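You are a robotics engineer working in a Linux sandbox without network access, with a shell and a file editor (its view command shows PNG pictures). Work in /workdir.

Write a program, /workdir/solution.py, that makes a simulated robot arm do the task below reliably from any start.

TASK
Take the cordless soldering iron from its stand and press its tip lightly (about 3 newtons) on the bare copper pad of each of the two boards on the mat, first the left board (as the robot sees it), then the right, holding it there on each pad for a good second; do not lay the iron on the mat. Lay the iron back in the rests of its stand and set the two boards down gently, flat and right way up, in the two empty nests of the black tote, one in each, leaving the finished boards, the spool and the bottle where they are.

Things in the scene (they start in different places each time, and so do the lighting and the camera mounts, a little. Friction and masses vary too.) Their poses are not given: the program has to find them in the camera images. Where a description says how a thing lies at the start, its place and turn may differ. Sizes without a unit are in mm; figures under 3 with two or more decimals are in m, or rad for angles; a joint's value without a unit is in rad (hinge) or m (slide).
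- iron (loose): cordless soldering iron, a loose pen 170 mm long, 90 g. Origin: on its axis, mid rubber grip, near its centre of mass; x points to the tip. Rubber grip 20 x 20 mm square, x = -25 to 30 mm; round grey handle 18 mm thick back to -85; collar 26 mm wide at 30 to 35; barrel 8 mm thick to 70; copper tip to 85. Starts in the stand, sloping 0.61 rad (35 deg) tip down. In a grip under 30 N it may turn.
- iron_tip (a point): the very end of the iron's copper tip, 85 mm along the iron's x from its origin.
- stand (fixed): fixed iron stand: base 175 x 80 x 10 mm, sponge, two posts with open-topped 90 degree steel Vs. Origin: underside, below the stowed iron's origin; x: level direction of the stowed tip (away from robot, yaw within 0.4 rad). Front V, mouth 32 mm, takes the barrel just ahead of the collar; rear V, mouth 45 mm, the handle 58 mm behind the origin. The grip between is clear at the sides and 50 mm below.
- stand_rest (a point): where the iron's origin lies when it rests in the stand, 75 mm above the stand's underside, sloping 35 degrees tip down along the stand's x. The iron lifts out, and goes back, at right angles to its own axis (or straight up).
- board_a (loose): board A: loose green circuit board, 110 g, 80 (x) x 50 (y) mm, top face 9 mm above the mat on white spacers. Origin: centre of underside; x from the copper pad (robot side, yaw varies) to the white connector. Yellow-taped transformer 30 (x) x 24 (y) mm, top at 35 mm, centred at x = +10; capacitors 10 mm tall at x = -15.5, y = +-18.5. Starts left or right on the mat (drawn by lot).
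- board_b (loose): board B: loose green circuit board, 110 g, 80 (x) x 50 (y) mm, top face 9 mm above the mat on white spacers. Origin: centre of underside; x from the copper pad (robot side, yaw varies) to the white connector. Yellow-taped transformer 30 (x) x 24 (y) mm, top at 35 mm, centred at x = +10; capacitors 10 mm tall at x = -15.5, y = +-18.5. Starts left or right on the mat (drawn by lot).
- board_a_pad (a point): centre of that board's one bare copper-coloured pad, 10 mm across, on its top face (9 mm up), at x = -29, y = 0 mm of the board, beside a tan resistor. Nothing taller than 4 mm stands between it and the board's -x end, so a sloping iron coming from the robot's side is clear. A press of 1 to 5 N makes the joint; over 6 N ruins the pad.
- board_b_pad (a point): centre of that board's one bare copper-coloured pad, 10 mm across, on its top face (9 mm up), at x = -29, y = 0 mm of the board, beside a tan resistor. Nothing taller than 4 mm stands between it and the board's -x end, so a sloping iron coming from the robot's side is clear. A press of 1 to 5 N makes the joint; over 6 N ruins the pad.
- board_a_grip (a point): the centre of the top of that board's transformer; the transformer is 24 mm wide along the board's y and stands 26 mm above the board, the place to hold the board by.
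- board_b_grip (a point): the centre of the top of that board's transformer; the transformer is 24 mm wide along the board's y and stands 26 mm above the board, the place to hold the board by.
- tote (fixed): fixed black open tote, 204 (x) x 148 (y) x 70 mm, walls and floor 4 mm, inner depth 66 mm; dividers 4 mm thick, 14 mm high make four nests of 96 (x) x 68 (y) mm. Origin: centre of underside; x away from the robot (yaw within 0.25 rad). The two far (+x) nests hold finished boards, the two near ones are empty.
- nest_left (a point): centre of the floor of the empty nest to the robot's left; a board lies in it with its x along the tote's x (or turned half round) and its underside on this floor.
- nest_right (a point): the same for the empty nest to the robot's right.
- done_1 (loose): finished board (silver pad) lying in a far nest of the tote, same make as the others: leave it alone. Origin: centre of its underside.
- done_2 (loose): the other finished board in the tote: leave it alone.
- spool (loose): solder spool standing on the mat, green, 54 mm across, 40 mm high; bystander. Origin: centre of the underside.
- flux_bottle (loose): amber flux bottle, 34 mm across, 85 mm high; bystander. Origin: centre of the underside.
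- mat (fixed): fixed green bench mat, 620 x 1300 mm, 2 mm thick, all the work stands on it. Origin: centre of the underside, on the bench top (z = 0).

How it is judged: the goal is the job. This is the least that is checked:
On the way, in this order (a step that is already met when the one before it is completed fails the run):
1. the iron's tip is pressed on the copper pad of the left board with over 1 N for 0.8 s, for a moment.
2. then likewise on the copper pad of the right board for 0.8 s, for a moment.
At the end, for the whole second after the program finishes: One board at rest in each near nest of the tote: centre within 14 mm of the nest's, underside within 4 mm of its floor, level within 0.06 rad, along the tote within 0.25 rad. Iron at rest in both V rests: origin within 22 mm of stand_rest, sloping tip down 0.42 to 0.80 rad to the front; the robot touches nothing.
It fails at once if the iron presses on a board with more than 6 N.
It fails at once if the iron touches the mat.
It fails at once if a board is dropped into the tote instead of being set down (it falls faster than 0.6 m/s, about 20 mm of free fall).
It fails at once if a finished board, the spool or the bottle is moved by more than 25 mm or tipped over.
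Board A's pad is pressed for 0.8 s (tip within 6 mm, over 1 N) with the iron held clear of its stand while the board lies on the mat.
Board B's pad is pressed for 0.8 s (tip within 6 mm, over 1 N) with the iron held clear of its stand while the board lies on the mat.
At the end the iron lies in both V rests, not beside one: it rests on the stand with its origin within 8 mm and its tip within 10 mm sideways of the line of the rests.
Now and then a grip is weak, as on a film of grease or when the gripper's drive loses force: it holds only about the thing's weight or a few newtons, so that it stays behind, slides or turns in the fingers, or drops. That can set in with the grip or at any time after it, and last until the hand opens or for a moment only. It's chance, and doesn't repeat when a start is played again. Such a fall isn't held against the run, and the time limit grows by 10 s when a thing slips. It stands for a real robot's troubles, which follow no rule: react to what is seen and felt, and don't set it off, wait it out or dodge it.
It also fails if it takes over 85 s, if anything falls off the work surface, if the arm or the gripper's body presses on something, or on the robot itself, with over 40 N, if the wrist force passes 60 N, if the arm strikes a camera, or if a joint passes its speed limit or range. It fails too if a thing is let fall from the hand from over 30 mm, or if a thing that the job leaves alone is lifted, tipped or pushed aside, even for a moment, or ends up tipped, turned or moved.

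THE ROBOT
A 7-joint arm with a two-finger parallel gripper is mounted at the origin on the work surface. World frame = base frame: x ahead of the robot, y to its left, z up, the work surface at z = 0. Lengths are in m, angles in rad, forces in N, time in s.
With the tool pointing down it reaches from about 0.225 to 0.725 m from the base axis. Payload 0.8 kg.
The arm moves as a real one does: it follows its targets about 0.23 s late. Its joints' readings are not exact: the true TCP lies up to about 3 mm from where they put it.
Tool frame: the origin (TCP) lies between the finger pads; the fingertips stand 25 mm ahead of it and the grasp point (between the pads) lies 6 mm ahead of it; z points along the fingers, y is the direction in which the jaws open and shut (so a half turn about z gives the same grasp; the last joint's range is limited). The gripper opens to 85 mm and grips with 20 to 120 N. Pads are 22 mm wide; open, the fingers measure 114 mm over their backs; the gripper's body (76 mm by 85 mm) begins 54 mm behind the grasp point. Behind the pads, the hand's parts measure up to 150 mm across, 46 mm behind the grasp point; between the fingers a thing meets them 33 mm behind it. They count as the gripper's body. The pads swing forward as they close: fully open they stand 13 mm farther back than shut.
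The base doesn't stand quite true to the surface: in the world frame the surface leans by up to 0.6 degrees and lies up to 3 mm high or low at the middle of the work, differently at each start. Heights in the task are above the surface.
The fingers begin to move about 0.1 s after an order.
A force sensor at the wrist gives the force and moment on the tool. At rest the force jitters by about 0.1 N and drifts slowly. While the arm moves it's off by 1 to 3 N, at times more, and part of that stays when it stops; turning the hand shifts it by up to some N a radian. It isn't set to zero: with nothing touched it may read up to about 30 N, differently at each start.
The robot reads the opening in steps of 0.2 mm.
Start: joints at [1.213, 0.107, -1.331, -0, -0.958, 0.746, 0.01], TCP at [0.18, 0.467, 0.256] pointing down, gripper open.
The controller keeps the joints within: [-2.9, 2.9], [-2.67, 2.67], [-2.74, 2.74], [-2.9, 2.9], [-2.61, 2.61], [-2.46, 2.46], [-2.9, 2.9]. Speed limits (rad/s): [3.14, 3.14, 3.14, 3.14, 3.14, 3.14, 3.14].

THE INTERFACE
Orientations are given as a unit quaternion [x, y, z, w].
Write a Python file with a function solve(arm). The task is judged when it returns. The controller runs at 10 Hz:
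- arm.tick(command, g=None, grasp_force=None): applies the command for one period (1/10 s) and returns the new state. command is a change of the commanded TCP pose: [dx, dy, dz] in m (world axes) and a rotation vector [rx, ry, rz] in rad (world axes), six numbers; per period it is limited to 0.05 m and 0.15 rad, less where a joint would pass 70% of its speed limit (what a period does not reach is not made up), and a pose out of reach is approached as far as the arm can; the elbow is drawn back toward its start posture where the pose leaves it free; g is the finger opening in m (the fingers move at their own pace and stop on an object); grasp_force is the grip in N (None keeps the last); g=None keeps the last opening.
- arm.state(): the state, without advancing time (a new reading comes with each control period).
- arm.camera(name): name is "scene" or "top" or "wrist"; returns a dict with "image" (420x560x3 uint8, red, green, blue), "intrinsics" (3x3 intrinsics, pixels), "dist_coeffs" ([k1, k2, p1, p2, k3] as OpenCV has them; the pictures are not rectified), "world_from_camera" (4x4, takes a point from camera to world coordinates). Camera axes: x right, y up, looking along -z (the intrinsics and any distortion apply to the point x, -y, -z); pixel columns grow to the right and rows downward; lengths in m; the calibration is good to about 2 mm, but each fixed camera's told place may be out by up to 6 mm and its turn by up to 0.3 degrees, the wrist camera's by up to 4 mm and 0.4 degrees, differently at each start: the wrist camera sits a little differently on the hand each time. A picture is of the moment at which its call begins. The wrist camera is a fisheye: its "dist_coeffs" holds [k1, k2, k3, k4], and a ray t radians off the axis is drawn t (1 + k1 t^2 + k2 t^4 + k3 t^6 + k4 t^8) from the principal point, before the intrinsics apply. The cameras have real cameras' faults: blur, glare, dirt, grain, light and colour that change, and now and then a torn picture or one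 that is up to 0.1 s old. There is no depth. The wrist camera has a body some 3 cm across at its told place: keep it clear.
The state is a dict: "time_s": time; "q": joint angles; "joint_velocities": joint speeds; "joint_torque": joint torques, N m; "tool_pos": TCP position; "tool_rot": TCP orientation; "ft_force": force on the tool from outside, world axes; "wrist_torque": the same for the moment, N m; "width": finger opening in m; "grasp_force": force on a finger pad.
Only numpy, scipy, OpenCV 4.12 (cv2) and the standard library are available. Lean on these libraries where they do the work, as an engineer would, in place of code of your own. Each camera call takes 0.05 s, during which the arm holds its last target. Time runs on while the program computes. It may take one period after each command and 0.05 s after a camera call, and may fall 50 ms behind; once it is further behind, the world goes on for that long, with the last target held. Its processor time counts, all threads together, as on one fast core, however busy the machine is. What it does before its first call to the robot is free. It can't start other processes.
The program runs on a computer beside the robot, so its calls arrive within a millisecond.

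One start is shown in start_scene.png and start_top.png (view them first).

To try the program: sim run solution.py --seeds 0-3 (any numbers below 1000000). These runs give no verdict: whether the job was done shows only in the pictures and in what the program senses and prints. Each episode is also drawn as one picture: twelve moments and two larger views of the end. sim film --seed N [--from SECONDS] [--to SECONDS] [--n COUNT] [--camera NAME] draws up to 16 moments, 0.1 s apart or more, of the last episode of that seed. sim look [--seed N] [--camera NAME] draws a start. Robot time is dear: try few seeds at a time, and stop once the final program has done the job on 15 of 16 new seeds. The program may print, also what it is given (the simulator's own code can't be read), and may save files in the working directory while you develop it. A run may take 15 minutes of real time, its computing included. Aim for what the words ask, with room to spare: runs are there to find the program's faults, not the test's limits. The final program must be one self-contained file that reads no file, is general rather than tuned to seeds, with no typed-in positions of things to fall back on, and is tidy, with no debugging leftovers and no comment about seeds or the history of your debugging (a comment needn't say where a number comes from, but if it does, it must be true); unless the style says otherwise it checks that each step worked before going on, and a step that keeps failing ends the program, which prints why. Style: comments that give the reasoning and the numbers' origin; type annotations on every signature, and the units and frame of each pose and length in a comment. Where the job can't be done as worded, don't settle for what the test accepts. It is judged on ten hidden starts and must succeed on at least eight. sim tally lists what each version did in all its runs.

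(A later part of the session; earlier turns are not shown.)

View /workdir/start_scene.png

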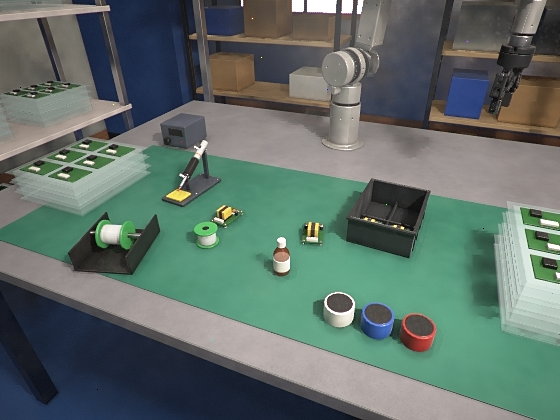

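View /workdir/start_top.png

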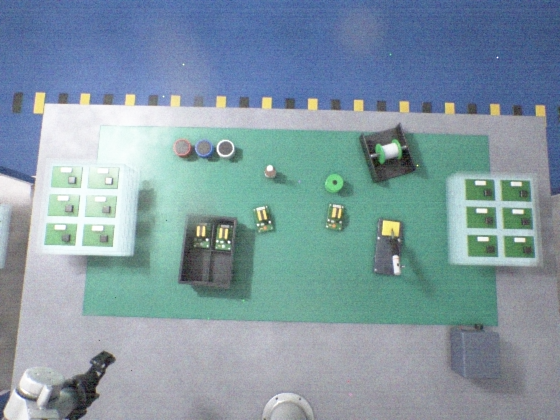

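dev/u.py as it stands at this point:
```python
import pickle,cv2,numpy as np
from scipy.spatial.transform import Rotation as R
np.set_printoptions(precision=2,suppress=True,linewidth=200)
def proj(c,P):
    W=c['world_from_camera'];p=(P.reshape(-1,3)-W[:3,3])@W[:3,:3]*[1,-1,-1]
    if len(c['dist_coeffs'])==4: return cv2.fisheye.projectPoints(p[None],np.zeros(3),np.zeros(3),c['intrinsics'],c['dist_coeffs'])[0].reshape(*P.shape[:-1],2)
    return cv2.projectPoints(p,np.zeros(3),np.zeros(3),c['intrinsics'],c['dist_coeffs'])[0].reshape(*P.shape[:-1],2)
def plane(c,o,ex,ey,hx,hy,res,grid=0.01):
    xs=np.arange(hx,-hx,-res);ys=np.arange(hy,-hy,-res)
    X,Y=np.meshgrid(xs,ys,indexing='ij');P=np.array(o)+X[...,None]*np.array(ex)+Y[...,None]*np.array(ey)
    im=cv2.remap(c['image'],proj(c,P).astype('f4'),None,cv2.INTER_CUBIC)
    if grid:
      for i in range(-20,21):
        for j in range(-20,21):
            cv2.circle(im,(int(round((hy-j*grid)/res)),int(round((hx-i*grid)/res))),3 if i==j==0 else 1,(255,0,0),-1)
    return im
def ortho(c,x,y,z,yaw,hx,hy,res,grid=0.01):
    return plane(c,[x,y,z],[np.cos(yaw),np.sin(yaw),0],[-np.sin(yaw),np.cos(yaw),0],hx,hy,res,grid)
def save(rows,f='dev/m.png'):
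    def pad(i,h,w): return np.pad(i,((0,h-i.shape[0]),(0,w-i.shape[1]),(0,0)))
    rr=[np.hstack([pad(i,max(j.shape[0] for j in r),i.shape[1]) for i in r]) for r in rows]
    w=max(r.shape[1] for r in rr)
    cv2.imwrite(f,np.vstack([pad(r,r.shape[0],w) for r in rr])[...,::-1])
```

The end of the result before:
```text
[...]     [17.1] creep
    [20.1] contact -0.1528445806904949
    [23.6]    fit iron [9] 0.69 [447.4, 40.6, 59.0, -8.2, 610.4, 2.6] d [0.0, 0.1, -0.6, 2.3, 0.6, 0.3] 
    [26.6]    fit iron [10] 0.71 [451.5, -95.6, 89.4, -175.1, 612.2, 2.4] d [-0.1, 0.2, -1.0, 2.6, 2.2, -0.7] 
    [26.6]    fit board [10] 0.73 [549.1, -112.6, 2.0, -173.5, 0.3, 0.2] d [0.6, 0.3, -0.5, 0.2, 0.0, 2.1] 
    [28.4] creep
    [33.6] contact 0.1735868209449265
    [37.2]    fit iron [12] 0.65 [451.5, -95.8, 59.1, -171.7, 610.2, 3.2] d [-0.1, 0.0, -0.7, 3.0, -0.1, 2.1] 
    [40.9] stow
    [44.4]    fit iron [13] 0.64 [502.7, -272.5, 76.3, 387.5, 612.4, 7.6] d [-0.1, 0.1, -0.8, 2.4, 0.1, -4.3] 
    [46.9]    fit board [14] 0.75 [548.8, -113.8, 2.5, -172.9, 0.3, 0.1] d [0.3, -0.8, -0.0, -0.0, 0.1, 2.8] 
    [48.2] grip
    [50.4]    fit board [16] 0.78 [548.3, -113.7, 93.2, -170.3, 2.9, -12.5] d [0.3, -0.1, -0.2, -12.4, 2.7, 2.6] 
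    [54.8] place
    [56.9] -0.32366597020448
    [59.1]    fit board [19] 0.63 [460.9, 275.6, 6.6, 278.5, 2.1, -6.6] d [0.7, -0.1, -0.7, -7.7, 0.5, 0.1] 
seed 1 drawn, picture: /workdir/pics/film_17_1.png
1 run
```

```bash
cd /workdir; cat > dev/tk.py <<'E'
from u import *
import sys
L=pickle.load(open(f'dev/log/{sys.argv[1]}.pkl','rb'))
a=list(map(float,sys.argv[2:]))
for t0,t1 in zip(a[::2],a[1::2]):
    f0=None
    for T,s in L['ticks']:
        if t0<=s['time_s']<=t1:
            if f0 is None: f0,m0=s['ft_force'],s['wrist_torque']
            print('%.2f cz %.2f'%(s['time_s'],T[2,3]*1e3),s['tool_pos']*1e3,s['ft_force']-f0,(s['wrist_torque']-m0)*10,'w %.1f g %.1f'%(s['width']*1e3,s['grasp_force']))
    print()
E
python3 dev/tk.py 2565118 11.1 12.8 16.7 24 32 37.3 40.8 43 48.2 49.3 56 57.6
```

```bash
cd /workdir; cat > dev/sh.py <<'E'
from u import *
import sys
L=pickle.load(open(f'dev/log/{sys.argv[1]}.pkl','rb'))
I=[]
for i in map(int,sys.argv[2:]):
    s=L['shots'][i][0];im=s['image'].copy()
    cs,_=cv2.findContours(1-s['clear'],cv2.RETR_LIST,cv2.CHAIN_APPROX_NONE);cv2.drawContours(im,cs,-1,(255,0,0),1)
    cv2.putText(im,'%d t=%.1f'%(i,L['shots'][i][1]['time_s']),(5,20),0,.6,(255,255,0),2);I.append(im)
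save([I[i:i+3] for i in range(0,len(I),3)])
E
python3 dev/sh.py 2565118 1 4 6 7 9 16 17 18 19
```

View /workdir/dev/m.png

```text
11.30 cz 83.13 [ 503.03 -272.67   83.25] [0. 0. 0.] [0. 0. 0.] w 60.1 g 0.0
11.40 cz 83.13 [ 503.04 -272.68   83.22] [ 0.1  -0.05 -0.  ] [ 0.   -0.08  0.07] w 46.8 g 0.0
11.50 cz 83.13 [ 503.02 -272.67   83.16] [ 0.05 -0.06 -0.06] [ 0.01 -0.13  0.01] w 31.7 g 0.0
11.60 cz 83.13 [ 503.08 -272.67   83.34] [-0.3   0.4   0.06] [ 0.39  0.18 -0.32] w 18.8 g 78.0
11.70 cz 83.13 [ 503.09 -272.69   83.35] [-0.12  0.17  0.92] [ 0.25  0.14 -0.19] w 18.8 g 78.0
11.80 cz 83.13 [ 503.08 -272.69   83.36] [-0.18  0.12  0.84] [ 0.15  0.34 -0.26] w 18.8 g 78.0
11.90 cz 83.13 [ 503.08 -272.69   83.35] [-0.35  0.2   1.21] [ 0.06  0.73 -0.27] w 18.8 g 78.0
12.00 cz 83.13 [ 503.09 -272.68   83.35] [-0.32  0.06  1.12] [ 0.16  0.7  -0.36] w 18.8 g 78.0
12.25 cz 88.96 [ 503.1  -272.69   83.33] [-0.47  0.34  1.92] [ 0.39  1.01 -0.39] w 18.8 g 78.0
12.35 cz 100.63 [ 503.05 -272.67   83.37] [ 0.96 -0.62 -0.01] [-1.02 -1.54 -0.39] w 18.8 g 78.0
12.45 cz 112.29 [ 501.01 -271.71   87.06] [ 0.16 -0.14 -1.37] [-0.2  -0.34  0.04] w 18.8 g 78.0
12.55 cz 123.96 [ 501.3  -271.6    97.27] [ 0.46  0.14 -0.65] [-0.09 -0.38 -0.01] w 18.8 g 78.0
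12.65 cz 135.63 [ 502.84 -272.67  109.97] [ 0.11 -0.15 -0.28] [-0.08 -0.23  0.04] w 18.8 g 78.0
12.75 cz 147.29 [ 503.04 -272.56  121.61] [-0.43 -0.43 -0.51] [ 0.11 -0.25  0.09] w 18.8 g 78.0

16.75 cz 71.62 [447.68  40.6   71.7 ] [0. 0. 0.] [0. 0. 0.] w 18.8 g 78.0
16.85 cz 71.62 [447.68  40.6   71.66] [ 0.04 -0.03 -0.09] [-0.09  0.01  0.08] w 18.8 g 78.0
16.95 cz 71.62 [447.71  40.61  71.64] [-0.01 -0.1  -0.07] [-0.04 -0.09  0.06] w 18.8 g 78.0
17.05 cz 71.62 [447.74  40.61  71.62] [ 0.06 -0.06 -0.07] [-0.04 -0.1   0.03] w 18.8 g 78.0
17.15 cz 71.62 [447.77  40.61  71.59] [ 0.13 -0.   -0.07] [-0.12 -0.12 -0.  ] w 18.8 g 78.0
17.25 cz 71.42 [447.8   40.62  71.57] [ 0.08 -0.01 -0.1 ] [-0.08 -0.01  0.1 ] w 18.8 g 78.0
17.35 cz 71.22 [447.68  40.6   71.53] [ 0.07 -0.04 -0.29] [-0.09 -0.09  0.11] w 18.8 g 78.0
17.45 cz 71.02 [447.65  40.6   71.44] [ 0.07  0.05 -0.07] [-0.05  0.02  0.17] w 18.8 g 78.0
17.55 cz 70.82 [447.69  40.61  71.37] [ 0.12 -0.01 -0.19] [ 0.01 -0.14  0.06] w 18.8 g 78.0
17.65 cz 70.62 [447.65  40.6   71.11] [ 0.06 -0.08 -0.24] [-0.08 -0.06  0.1 ] w 18.8 g 78.0
17.75 cz 70.42 [447.52  40.59  70.84] [ 0.16  0.02 -0.11] [-0.05 -0.04 -0.01] w 18.8 g 78.0
17.85 cz 70.22 [447.53  40.58  70.66] [ 0.23  0.12 -0.1 ] [-0.08 -0.04  0.07] w 18.8 g 78.0
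17.95 cz 70.02 [447.49  40.58  70.46] [ 0.11  0.12 -0.16] [ 0.03 -0.02  0.08] w 18.8 g 78.0
18.05 cz 69.82 [447.45  40.58  70.26] [ 0.13  0.12 -0.11] [ 0.01 -0.12  0.13] w 18.8 g 78.0
18.15 cz 69.62 [447.41  40.57  70.07] [ 0.15  0.05 -0.17] [-0.04  0.02 -0.04] w 18.8 g 78.0
18.25 cz 69.42 [447.36  40.57  69.86] [ 0.22 -0.07 -0.  ] [-0.11 -0.1   0.09] w 18.8 g 78.0
18.35 cz 69.22 [447.33  40.57  69.67] [ 0.23 -0.05 -0.05] [-0.16 -0.07 -0.02] w 18.8 g 78.0
18.45 cz 69.02 [447.35  40.57  69.46] [-0.03  0.03 -0.08] [-0.05 -0.06  0.06] w 18.8 g 78.0
18.55 cz 68.82 [447.46  40.58  69.27] [ 0.05 -0.02 -0.05] [-0.13 -0.02  0.02] w 18.8 g 78.0
18.65 cz 68.62 [447.49  40.59  69.07] [ 0.12 -0.01 -0.16] [-0.08  0.01  0.04] w 18.8 g 78.0
18.75 cz 68.42 [447.51  40.58  68.86] [ 0.17 -0.14 -0.05] [-0.1  -0.03  0.  ] w 18.8 g 78.0
18.85 cz 68.22 [447.53  40.59  68.66] [ 0.28 -0.   -0.11] [-0.07 -0.03 -0.02] w 18.8 g 78.0
18.95 cz 68.02 [447.54  40.59  68.47] [ 0.26 -0.12 -0.21] [-0.14 -0.1   0.  ] w 18.8 g 78.0
19.05 cz 67.82 [447.55  40.6   68.26] [ 0.2  -0.07 -0.18] [-0.06 -0.04  0.03] w 18.8 g 78.0
19.15 cz 67.62 [447.55  40.59  68.07] [ 0.17 -0.28 -0.26] [-0.   -0.01  0.07] w 18.8 g 78.0
19.25 cz 67.42 [447.56  40.59  67.87] [ 0.26 -0.26  0.03] [-0.05  0.02  0.07] w 18.8 g 78.0
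19.35 cz 67.22 [447.55  40.59  67.66] [ 0.22 -0.1  -0.2 ] [-0.1  -0.04  0.01] w 18.8 g 78.0
19.45 cz 67.02 [447.55  40.6   67.47] [ 0.27 -0.3  -0.12] [-0.09  0.09  0.02] w 18.8 g 78.0
19.55 cz 66.82 [447.56  40.6   67.27] [ 0.24 -0.15 -0.19] [-0.12 -0.02 -0.  ] w 18.8 g 78.0
19.65 cz 66.62 [447.56  40.6   67.07] [ 0.19 -0.18 -0.15] [-0.06 -0.06  0.03] w 18.8 g 78.0
19.75 cz 66.42 [447.58  40.6   66.89] [ 0.09 -0.25 -0.09] [-0.02 -0.02 -0.05] w 18.8 g 78.0
19.85 cz 66.22 [447.64  40.61  66.75] [ 0.07 -0.21  0.16] [-0.14 -0.07  0.13] w 18.8 g 78.0
19.95 cz 66.02 [447.69  40.61  66.61] [ 0.01 -0.17  0.44] [-0.15 -0.16  0.  ] w 18.8 g 78.0
20.05 cz 65.82 [447.75  40.61  66.47] [-0.14 -0.17  0.73] [-0.13 -0.2  -0.03] w 18.8 g 78.0
20.15 cz 66.22 [447.8   40.61  66.34] [-0.21 -0.2   1.09] [-0.18 -0.3   0.02] w 18.8 g 78.1
20.25 cz 66.19 [447.81  40.61  66.32] [-0.09 -0.2   1.18] [-0.17 -0.32 -0.  ] w 18.8 g 78.1
20.35 cz 66.15 [447.79  40.61  66.29] [-0.09 -0.2   1.2 ] [-0.1  -0.34  0.09] w 18.8 g 78.1
20.45 cz 66.12 [447.78  40.61  66.28] [-0.06 -0.12  1.2 ] [-0.17 -0.54  0.  ] w 18.8 g 78.1
20.55 cz 66.08 [447.78  40.61  66.27] [-0.1  -0.18  1.28] [-0.17 -0.61  0.  ] w 18.8 g 78.1
20.65 cz 66.05 [447.77  40.61  66.24] [-0.07 -0.18  1.34] [-0.15 -0.56 -0.01] w 18.8 g 78.1
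20.75 cz 66.02 [447.78  40.62  66.23] [-0.16 -0.24  1.47] [-0.14 -0.53  0.09] w 18.8 g 78.1
20.85 cz 65.99 [447.78  40.61  66.2 ] [-0.23 -0.22  1.57] [-0.11 -0.41 -0.  ] w 18.8 g 78.1
20.95 cz 65.96 [447.78  40.61  66.13] [-0.31 -0.29  1.89] [-0.12 -0.58 -0.02] w 18.8 g 78.1
21.05 cz 65.94 [447.78  40.61  66.1 ] [-0.3 -0.2  2.1] [-0.08 -0.5  -0.01] w 18.8 g 78.1
21.15 cz 65.92 [447.77  40.61  66.07] [-0.33 -0.22  2.1 ] [-0.16 -0.62  0.02] w 18.8 g 78.1
21.25 cz 65.91 [447.76  40.61  66.04] [-0.25 -0.21  2.23] [-0.23 -0.64 -0.07] w 18.8 g 78.1
21.35 cz 65.89 [447.76  40.61  66.02] [-0.39 -0.15  2.36] [-0.22 -0.54  0.07] w 18.8 g 78.1
21.45 cz 65.88 [447.76  40.6   66.  ] [-0.39 -0.18  2.48] [-0.2  -0.62  0.03] w 18.8 g 78.1
21.55 cz 65.87 [447.75  40.6   65.98] [-0.39 -0.09  2.6 ] [-0.12 -0.64  0.04] w 18.8 g 78.2
21.65 cz 65.86 [447.76  40.6   65.97] [-0.42 -0.13  2.63] [-0.14 -0.73  0.08] w 18.8 g 78.2
21.75 cz 65.86 [447.74  40.6   65.97] [-0.32 -0.17  2.69] [-0.08 -0.89 -0.02] w 18.8 g 78.2
21.85 cz 65.85 [447.73  40.6   65.95] [-0.3  -0.17  2.72] [-0.17 -0.99 -0.02] w 18.8 g 78.2
21.95 cz 65.85 [447.73  40.61  65.94] [-0.26 -0.16  2.72] [-0.16 -0.94 -0.04] w 18.8 g 78.2
22.05 cz 65.84 [447.73  40.6   65.94] [-0.22 -0.23  2.77] [-0.09 -0.98 -0.01] w 18.8 g 78.2
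22.15 cz 65.84 [447.71  40.6   65.92] [-0.29 -0.16  2.86] [-0.1  -1.12 -0.01] w 18.8 g 78.2
22.25 cz 65.84 [447.71  40.6   65.92] [-0.19 -0.13  2.84] [-0.12 -1.18  0.08] w 18.8 g 78.2
22.35 cz 65.84 [447.7  40.6  65.9] [-0.18 -0.2   2.97] [-0.13 -1.3  -0.03] w 18.8 g 78.2
22.45 cz 65.84 [447.69  40.6   65.9 ] [-0.17 -0.17  2.86] [-0.05 -1.42  0.05] w 18.8 g 78.2
22.55 cz 65.84 [447.69  40.59  65.9 ] [-0.18 -0.16  2.96] [-0.11 -1.4   0.01] w 18.8 g 78.2
22.65 cz 65.84 [447.69  40.59  65.89] [-0.2  -0.19  2.92] [-0.07 -1.52 -0.07] w 18.8 g 78.2
22.75 cz 65.84 [447.68  40.6   65.88] [-0.13 -0.15  3.  ] [-0.11 -1.58  0.01] w 18.8 g 78.2
22.85 cz 65.84 [447.67  40.6   65.88] [-0.07 -0.21  2.94] [-0.03 -1.63  0.04] w 18.8 g 78.2
22.95 cz 65.84 [447.67  40.6   65.88] [-0.05 -0.08  3.07] [-0.07 -1.68  0.  ] w 18.8 g 78.2
23.05 cz 65.84 [447.67  40.59  65.87] [-0.08 -0.06  2.97] [ 0.01 -1.73  0.08] w 18.8 g 78.2
23.15 cz 65.84 [447.67  40.59  65.88] [-0.15 -0.14  3.09] [-0.18 -1.81  0.07] w 18.8 g 78.2
23.25 cz 65.84 [447.66  40.59  65.87] [-0.05 -0.19  3.1 ] [-0.07 -1.78  0.02] w 18.8 g 78.2
23.35 cz 65.85 [447.66  40.59  65.87] [-0.04 -0.14  3.09] [-0.1  -1.84  0.07] w 18.8 g 78.2
23.45 cz 65.85 [447.65  40.59  65.87] [ 0.01 -0.05  3.08] [-0.11 -1.94  0.  ] w 18.8 g 78.2
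23.55 cz 65.85 [447.65  40.58  65.87] [ 0.07 -0.09  3.15] [-0.05 -1.87 -0.01] w 18.8 g 78.2
23.65 cz 65.86 [447.64  40.59  65.87] [-0.03 -0.14  3.08] [-0.16 -2.1   0.04] w 18.8 g 78.2
23.90 cz 71.12 [447.63  40.58  65.87] [ 0.21 -0.13  3.06] [-0.11 -2.39  0.02] w 18.8 g 78.2
24.00 cz 81.63 [447.35  40.55  66.08] [1.55 0.4  1.64] [-0.03 -3.34  0.08] w 18.8 g 78.2

32.05 cz 67.81 [451.74 -95.81  68.03] [0. 0. 0.] [0. 0. 0.] w 18.8 g 78.0
32.15 cz 67.71 [451.73 -95.83  67.93] [-0.02 -0.05  0.01] [-0.12 -0.06 -0.03] w 18.8 g 78.0
32.25 cz 67.61 [451.74 -95.81  67.83] [-0.09 -0.04  0.04] [-0.04 -0.06  0.02] w 18.8 g 78.0
32.35 cz 67.51 [451.75 -95.82  67.73] [-0.05 -0.01  0.05] [-0.08  0.02 -0.09] w 18.8 g 78.0
32.45 cz 67.41 [451.73 -95.82  67.63] [-0.06  0.02  0.01] [-0.08 -0.1  -0.11] w 18.8 g 78.0
32.55 cz 67.31 [451.74 -95.81  67.53] [-0.1  -0.01  0.12] [-0.06 -0.17  0.06] w 18.8 g 78.0
32.65 cz 67.21 [451.74 -95.82  67.43] [-0.03 -0.07  0.07] [-0.06 -0.04  0.03] w 18.8 g 78.0
32.75 cz 67.11 [451.74 -95.81  67.33] [-0.15 -0.12  0.14] [-0.12 -0.09 -0.04] w 18.8 g 78.0
32.85 cz 67.01 [451.74 -95.82  67.23] [-0.07 -0.07  0.13] [-0.03 -0.04 -0.  ] w 18.8 g 78.0
32.95 cz 66.91 [451.74 -95.82  67.13] [-0.13 -0.01  0.21] [-0.06  0.04 -0.02] w 18.8 g 78.0
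33.05 cz 66.81 [451.75 -95.82  67.04] [-0.05 -0.08  0.25] [-0.02 -0.05 -0.02] w 18.8 g 78.0
33.15 cz 66.71 [451.77 -95.82  66.96] [-0.13 -0.07  0.27] [-0.1  -0.11 -0.02] w 18.8 g 78.0
33.25 cz 66.61 [451.79 -95.83  66.88] [-0.12 -0.11  0.41] [-0.05 -0.1  -0.04] w 18.8 g 78.0
33.35 cz 66.51 [451.81 -95.83  66.8 ] [-0.18 -0.07  0.4 ] [-0.1  -0.12 -0.11] w 18.8 g 78.0
33.45 cz 66.41 [451.83 -95.83  66.73] [-0.06 -0.06  0.59] [-0.14 -0.21 -0.01] w 18.8 g 78.0
33.55 cz 66.31 [451.85 -95.84  66.65] [-0.24  0.07  0.74] [-0.1  -0.23 -0.08] w 18.8 g 78.0
33.65 cz 66.21 [451.87 -95.84  66.58] [-0.31 -0.    1.  ] [-0.14 -0.3  -0.1 ] w 18.8 g 78.0
33.75 cz 66.41 [451.89 -95.84  66.51] [-0.35 -0.01  1.04] [-0.06 -0.33 -0.01] w 18.8 g 78.0
33.85 cz 66.37 [451.88 -95.85  66.48] [-0.19 -0.09  1.16] [-0.02 -0.29 -0.03] w 18.8 g 78.0
33.95 cz 66.33 [451.88 -95.84  66.47] [-0.32 -0.1   1.26] [-0.08 -0.37 -0.07] w 18.8 g 78.0
34.05 cz 66.29 [451.86 -95.85  66.44] [-0.3  -0.12  1.3 ] [-0.14 -0.37 -0.02] w 18.8 g 78.0
34.15 cz 66.26 [451.87 -95.85  66.43] [-0.28 -0.04  1.33] [-0.17 -0.4  -0.01] w 18.8 g 78.0
34.25 cz 66.22 [451.86 -95.85  66.4 ] [-0.32 -0.08  1.5 ] [-0.16 -0.53 -0.06] w 18.8 g 78.1
34.35 cz 66.19 [451.85 -95.84  66.37] [-0.2  -0.16  1.56] [-0.14 -0.66  0.01] w 18.8 g 78.1
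34.45 cz 66.16 [451.85 -95.85  66.34] [-0.3  -0.03  1.72] [-0.16 -0.65  0.03] w 18.8 g 78.1
34.55 cz 66.13 [451.84 -95.84  66.32] [-0.34 -0.04  1.83] [-0.13 -0.69 -0.04] w 18.8 g 78.1
34.65 cz 66.11 [451.84 -95.85  66.27] [-0.36 -0.09  2.1 ] [-0.17 -0.74 -0.02] w 18.8 g 78.1
34.75 cz 66.09 [451.82 -95.84  66.25] [-0.38 -0.06  2.08] [-0.18 -0.73 -0.05] w 18.8 g 78.1
34.85 cz 66.07 [451.82 -95.84  66.22] [-0.36 -0.08  2.16] [-0.28 -0.86  0.02] w 18.8 g 78.1
34.95 cz 66.05 [451.81 -95.85  66.19] [-0.36 -0.17  2.27] [-0.29 -0.82 -0.04] w 18.8 g 78.1
35.05 cz 66.04 [451.83 -95.85  66.17] [-0.51 -0.1   2.38] [-0.25 -0.67 -0.04] w 18.8 g 78.1
35.15 cz 66.02 [451.83 -95.85  66.15] [-0.4  -0.07  2.49] [-0.2  -0.76 -0.04] w 18.8 g 78.1
35.25 cz 66.01 [451.82 -95.85  66.13] [-0.53 -0.06  2.63] [-0.16 -0.76  0.  ] w 18.8 g 78.1
35.35 cz 66.00 [451.82 -95.85  66.12] [-0.43 -0.05  2.62] [-0.22 -0.79 -0.13] w 18.8 g 78.1
35.45 cz 66.00 [451.82 -95.85  66.1 ] [-0.53 -0.01  2.76] [-0.31 -0.87 -0.08] w 18.8 g 78.1
35.55 cz 65.99 [451.81 -95.85  66.09] [-0.58 -0.07  2.78] [-0.3  -0.89 -0.07] w 18.8 g 78.1
35.65 cz 65.98 [451.8  -95.85  66.08] [-0.58 -0.11  2.8 ] [-0.32 -0.88 -0.06] w 18.8 g 78.1
35.75 cz 65.98 [451.81 -95.84  66.07] [-0.54 -0.02  2.93] [-0.26 -0.94 -0.04] w 18.8 g 78.1
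35.85 cz 65.98 [451.8  -95.84  66.06] [-0.5   0.02  2.91] [-0.28 -1.01  0.02] w 18.8 g 78.2
35.95 cz 65.97 [451.8  -95.85  66.04] [-0.58 -0.06  3.  ] [-0.29 -0.93 -0.02] w 18.8 g 78.2
36.05 cz 65.97 [451.8  -95.85  66.04] [-0.55 -0.05  3.02] [-0.33 -1.09 -0.13] w 18.8 g 78.2
36.15 cz 65.97 [451.79 -95.85  66.02] [-0.55 -0.04  3.02] [-0.29 -1.11 -0.08] w 18.8 g 78.2
36.25 cz 65.97 [451.79 -95.84  66.02] [-0.55 -0.04  3.09] [-0.33 -1.1   0.02] w 18.8 g 78.2
36.35 cz 65.97 [451.78 -95.85  66.01] [-0.58 -0.02  3.12] [-0.32 -1.06 -0.03] w 18.8 g 78.2
36.45 cz 65.97 [451.78 -95.84  66.  ] [-0.6  -0.04  3.23] [-0.31 -1.16 -0.02] w 18.8 g 78.2
36.55 cz 65.98 [451.78 -95.85  66.  ] [-0.6  -0.03  3.17] [-0.25 -1.06  0.01] w 18.8 g 78.2
36.65 cz 65.98 [451.79 -95.84  66.01] [-0.52  0.02  3.15] [-0.25 -1.09 -0.03] w 18.8 g 78.2
36.75 cz 65.98 [451.79 -95.84  66.01] [-0.53 -0.06  3.22] [-0.41 -1.13 -0.07] w 18.8 g 78.2
36.85 cz 65.99 [451.78 -95.85  66.  ] [-0.47  0.    3.23] [-0.32 -1.1  -0.02] w 18.8 g 78.2
36.95 cz 65.99 [451.79 -95.84  66.  ] [-0.5  -0.14  3.15] [-0.35 -1.07 -0.06] w 18.8 g 78.2
37.05 cz 65.99 [451.78 -95.84  66.  ] [-0.51 -0.05  3.23] [-0.36 -1.11 -0.04] w 18.8 g 78.2
37.15 cz 65.99 [451.78 -95.85  66.01] [-0.47 -0.04  3.19] [-0.28 -1.1  -0.03] w 18.8 g 78.2
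37.25 cz 66.00 [451.78 -95.84  66.  ] [-0.51  0.01  3.23] [-0.26 -1.09 -0.05] w 18.8 g 78.2

40.80 cz 87.13 [ 503.24 -272.8    87.26] [0. 0. 0.] [0. 0. 0.] w 18.8 g 78.0
40.90 cz 87.13 [ 503.27 -272.82   87.2 ] [ 0.06  0.07 -0.03] [ 0.02 -0.05  0.01] w 18.8 g 78.0
41.00 cz 86.89 [ 503.32 -272.83   87.15] [0.11 0.04 0.06] [ 0.04  0.06 -0.  ] w 18.8 g 78.0
41.10 cz 86.43 [ 503.12 -272.73   87.04] [-0.02  0.03  0.1 ] [ 0.01 -0.01  0.04] w 18.8 g 78.0
41.20 cz 85.96 [ 503.08 -272.71   86.81] [ 0.14 -0.04  0.05] [-0.05 -0.03  0.02] w 18.8 g 78.0
41.30 cz 85.49 [ 503.14 -272.74   86.58] [0.13 0.04 0.15] [-0.01 -0.06 -0.03] w 18.8 g 78.0
41.40 cz 85.03 [ 503.17 -272.76   86.21] [-0.06 -0.08  0.22] [-0.08 -0.05  0.04] w 18.8 g 78.0
41.50 cz 84.56 [ 502.92 -272.62   85.56] [ 0.07 -0.12  0.07] [-0.   -0.06  0.04] w 18.8 g 78.0
41.60 cz 84.09 [ 502.85 -272.59   85.06] [ 0.08 -0.04  0.05] [-0.08 -0.08 -0.02] w 18.8 g 78.0
41.70 cz 83.63 [ 502.83 -272.58   84.65] [-0.1   0.03  0.11] [-0.05  0.03 -0.05] w 18.8 g 78.0
41.80 cz 83.16 [ 502.75 -272.54   84.16] [-0.03 -0.13  0.19] [ 0.09 -0.15 -0.08] w 18.8 g 78.0
41.90 cz 82.69 [ 502.84 -272.6    83.76] [ 0.14 -0.24  0.23] [-0.27 -0.43 -0.03] w 18.8 g 78.0
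42.00 cz 82.23 [ 502.98 -272.66   83.49] [ 0.32 -0.13  0.85] [-0.34 -0.51 -0.24] w 18.8 g 78.1
42.10 cz 81.76 [ 503.02 -272.69   83.38] [ 0.16 -0.05  1.87] [-0.26 -0.29 -0.34] w 18.8 g 78.2
42.20 cz 81.29 [ 503.06 -272.68   83.31] [-0.32  0.29  3.55] [ 0.27  0.65 -0.39] w 18.8 g 78.4
42.30 cz 83.31 [ 503.09 -272.68   83.25] [-0.72  0.6   5.21] [ 0.76  1.43 -0.54] w 18.8 g 78.6
42.40 cz 83.31 [ 503.09 -272.68   83.24] [-0.9   0.64  5.46] [ 0.92  1.59 -0.53] w 18.8 g 78.6
42.50 cz 83.31 [ 502.61 -272.5    81.55] [ 0.02 -0.47  0.55] [-0.05  0.21 -0.04] w 32.1 g 0.0
42.60 cz 83.31 [ 503.1  -272.71   81.94] [ 0.32 -0.17  1.  ] [-0.08 -0.22 -0.09] w 47.0 g 0.0
42.70 cz 83.31 [ 502.88 -272.63   81.73] [ 0.3  -0.1   0.69] [-0.1  -0.02  0.03] w 59.7 g 0.0
42.80 cz 83.31 [ 502.81 -272.57   81.76] [ 0.14 -0.37  0.63] [-0.04  0.09 -0.07] w 59.9 g 0.0
42.90 cz 88.92 [ 502.75 -272.56   81.88] [ 0.07 -0.13  0.69] [-0.08  0.02 -0.04] w 59.9 g 0.0
43.00 cz 100.15 [ 501.57 -271.89   82.57] [-0.05 -0.37  0.02] [ 0.02  0.2  -0.01] w 59.9 g 0.0

48.20 cz 48.50 [ 558.97 -115.61   48.95] [0. 0. 0.] [0. 0. 0.] w 54.9 g 0.0
48.45 cz 48.50 [ 558.86 -115.61   48.62] [-0.17 -0.05  0.1 ] [ 0.05 -0.04  0.12] w 54.9 g 0.0
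48.55 cz 48.50 [ 558.85 -115.61   48.58] [-0.13 -0.02 -0.05] [-0.07 -0.1   0.06] w 41.9 g 0.0
48.65 cz 48.50 [ 559.04 -115.67   49.03] [-0.86  0.17 -0.5 ] [ 0.1   0.27 -0.03] w 28.6 g 52.8
48.75 cz 48.50 [ 559.4  -115.73   48.95] [ 0.02  0.11 -0.35] [ 0.13 -0.    0.11] w 28.6 g 52.7
48.85 cz 54.22 [ 559.12 -115.68   48.85] [-0.11 -0.06  1.03] [0.03 0.54 0.05] w 28.6 g 53.0
48.95 cz 65.65 [ 558.96 -115.66   48.9 ] [ 0.65 -0.21 -0.98] [-0.25 -0.95  0.06] w 28.6 g 52.7
49.05 cz 77.09 [ 554.68 -114.75   51.53] [-1.06  0.03 -2.14] [0.06 0.87 0.1 ] w 28.6 g 52.7
49.15 cz 88.53 [ 557.3  -115.32   62.47] [ 0.02 -0.68 -1.28] [-0.11 -0.28  0.03] w 28.6 g 52.7
49.25 cz 99.97 [ 559.39 -115.7    75.36] [ 0.32 -0.37 -1.01] [-0.17 -0.29  0.07] w 28.6 g 52.7

56.05 cz 55.72 [470.75 278.52  56.8 ] [0. 0. 0.] [0. 0. 0.] w 28.6 g 52.7
56.15 cz 55.24 [470.74 278.52  56.32] [-0.07 -0.04 -0.02] [-0.12 -0.04 -0.02] w 28.6 g 52.7
56.25 cz 54.76 [470.74 278.52  55.83] [ 0.06 -0.08 -0.06] [-0.05 -0.07  0.02] w 28.6 g 52.7
56.35 cz 54.27 [470.74 278.52  55.35] [-0.07  0.06  0.06] [ 0.02  0.05 -0.08] w 28.6 g 52.7
56.45 cz 53.79 [470.75 278.52  54.86] [ 0.07 -0.12  0.01] [-0.11 -0.04 -0.  ] w 28.6 g 52.7
56.55 cz 53.31 [470.74 278.52  54.38] [ 0.03 -0.19 -0.09] [-0.04 -0.08 -0.04] w 28.6 g 52.7
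56.65 cz 52.83 [470.74 278.52  53.9 ] [ 0.08 -0.11 -0.17] [-0.11 -0.08  0.05] w 28.6 g 52.7
56.75 cz 52.34 [470.75 278.5   53.48] [ 0.19 -0.25  1.04] [-0.23  0.54  0.09] w 28.6 g 52.9
56.85 cz 51.86 [470.81 278.53  53.43] [-0.26 -0.34  2.01] [-0.66  1.34  0.15] w 28.6 g 53.0
56.95 cz 53.43 [470.97 278.66  53.39] [-0.32 -0.3   3.51] [-0.54  2.23  0.08] w 28.6 g 53.1
57.05 cz 53.43 [471.03 278.73  53.4 ] [-0.39 -0.31  3.42] [-0.37  2.4   0.07] w 28.6 g 53.1
57.15 cz 53.43 [471.02 278.66  52.7 ] [-0.03 -0.2   0.74] [-0.23 -0.02 -0.04] w 41.3 g 0.0
57.25 cz 53.43 [471.49 278.97  53.11] [0.17 0.18 1.09] [-0.   -0.22 -0.02] w 42.0 g 0.0
57.35 cz 53.43 [471.16 278.76  52.76] [0.12 0.1  0.74] [-0.04 -0.07 -0.02] w 42.0 g 0.0
57.60 cz 58.84 [470.84 278.56  52.81] [0.   0.04 1.01] [ 0.01 -0.02  0.07] w 42.0 g 0.0
```

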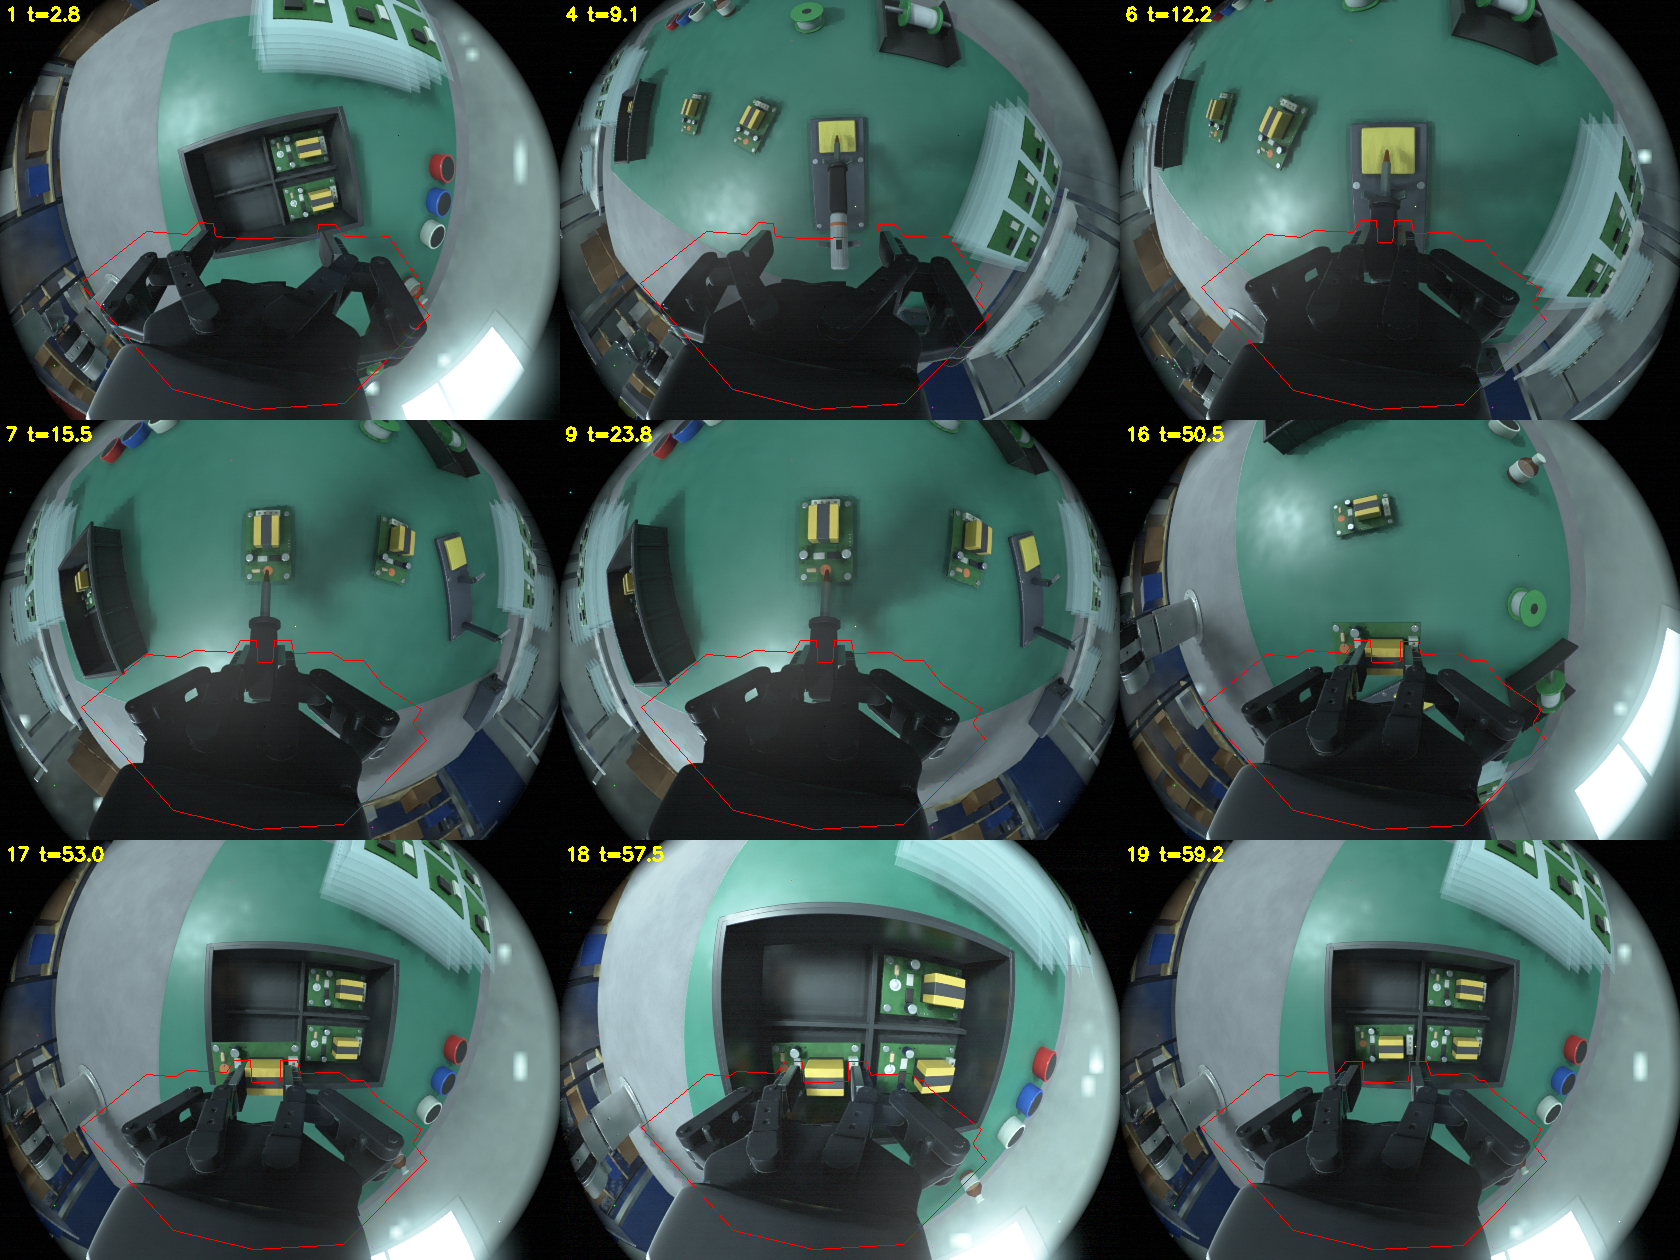

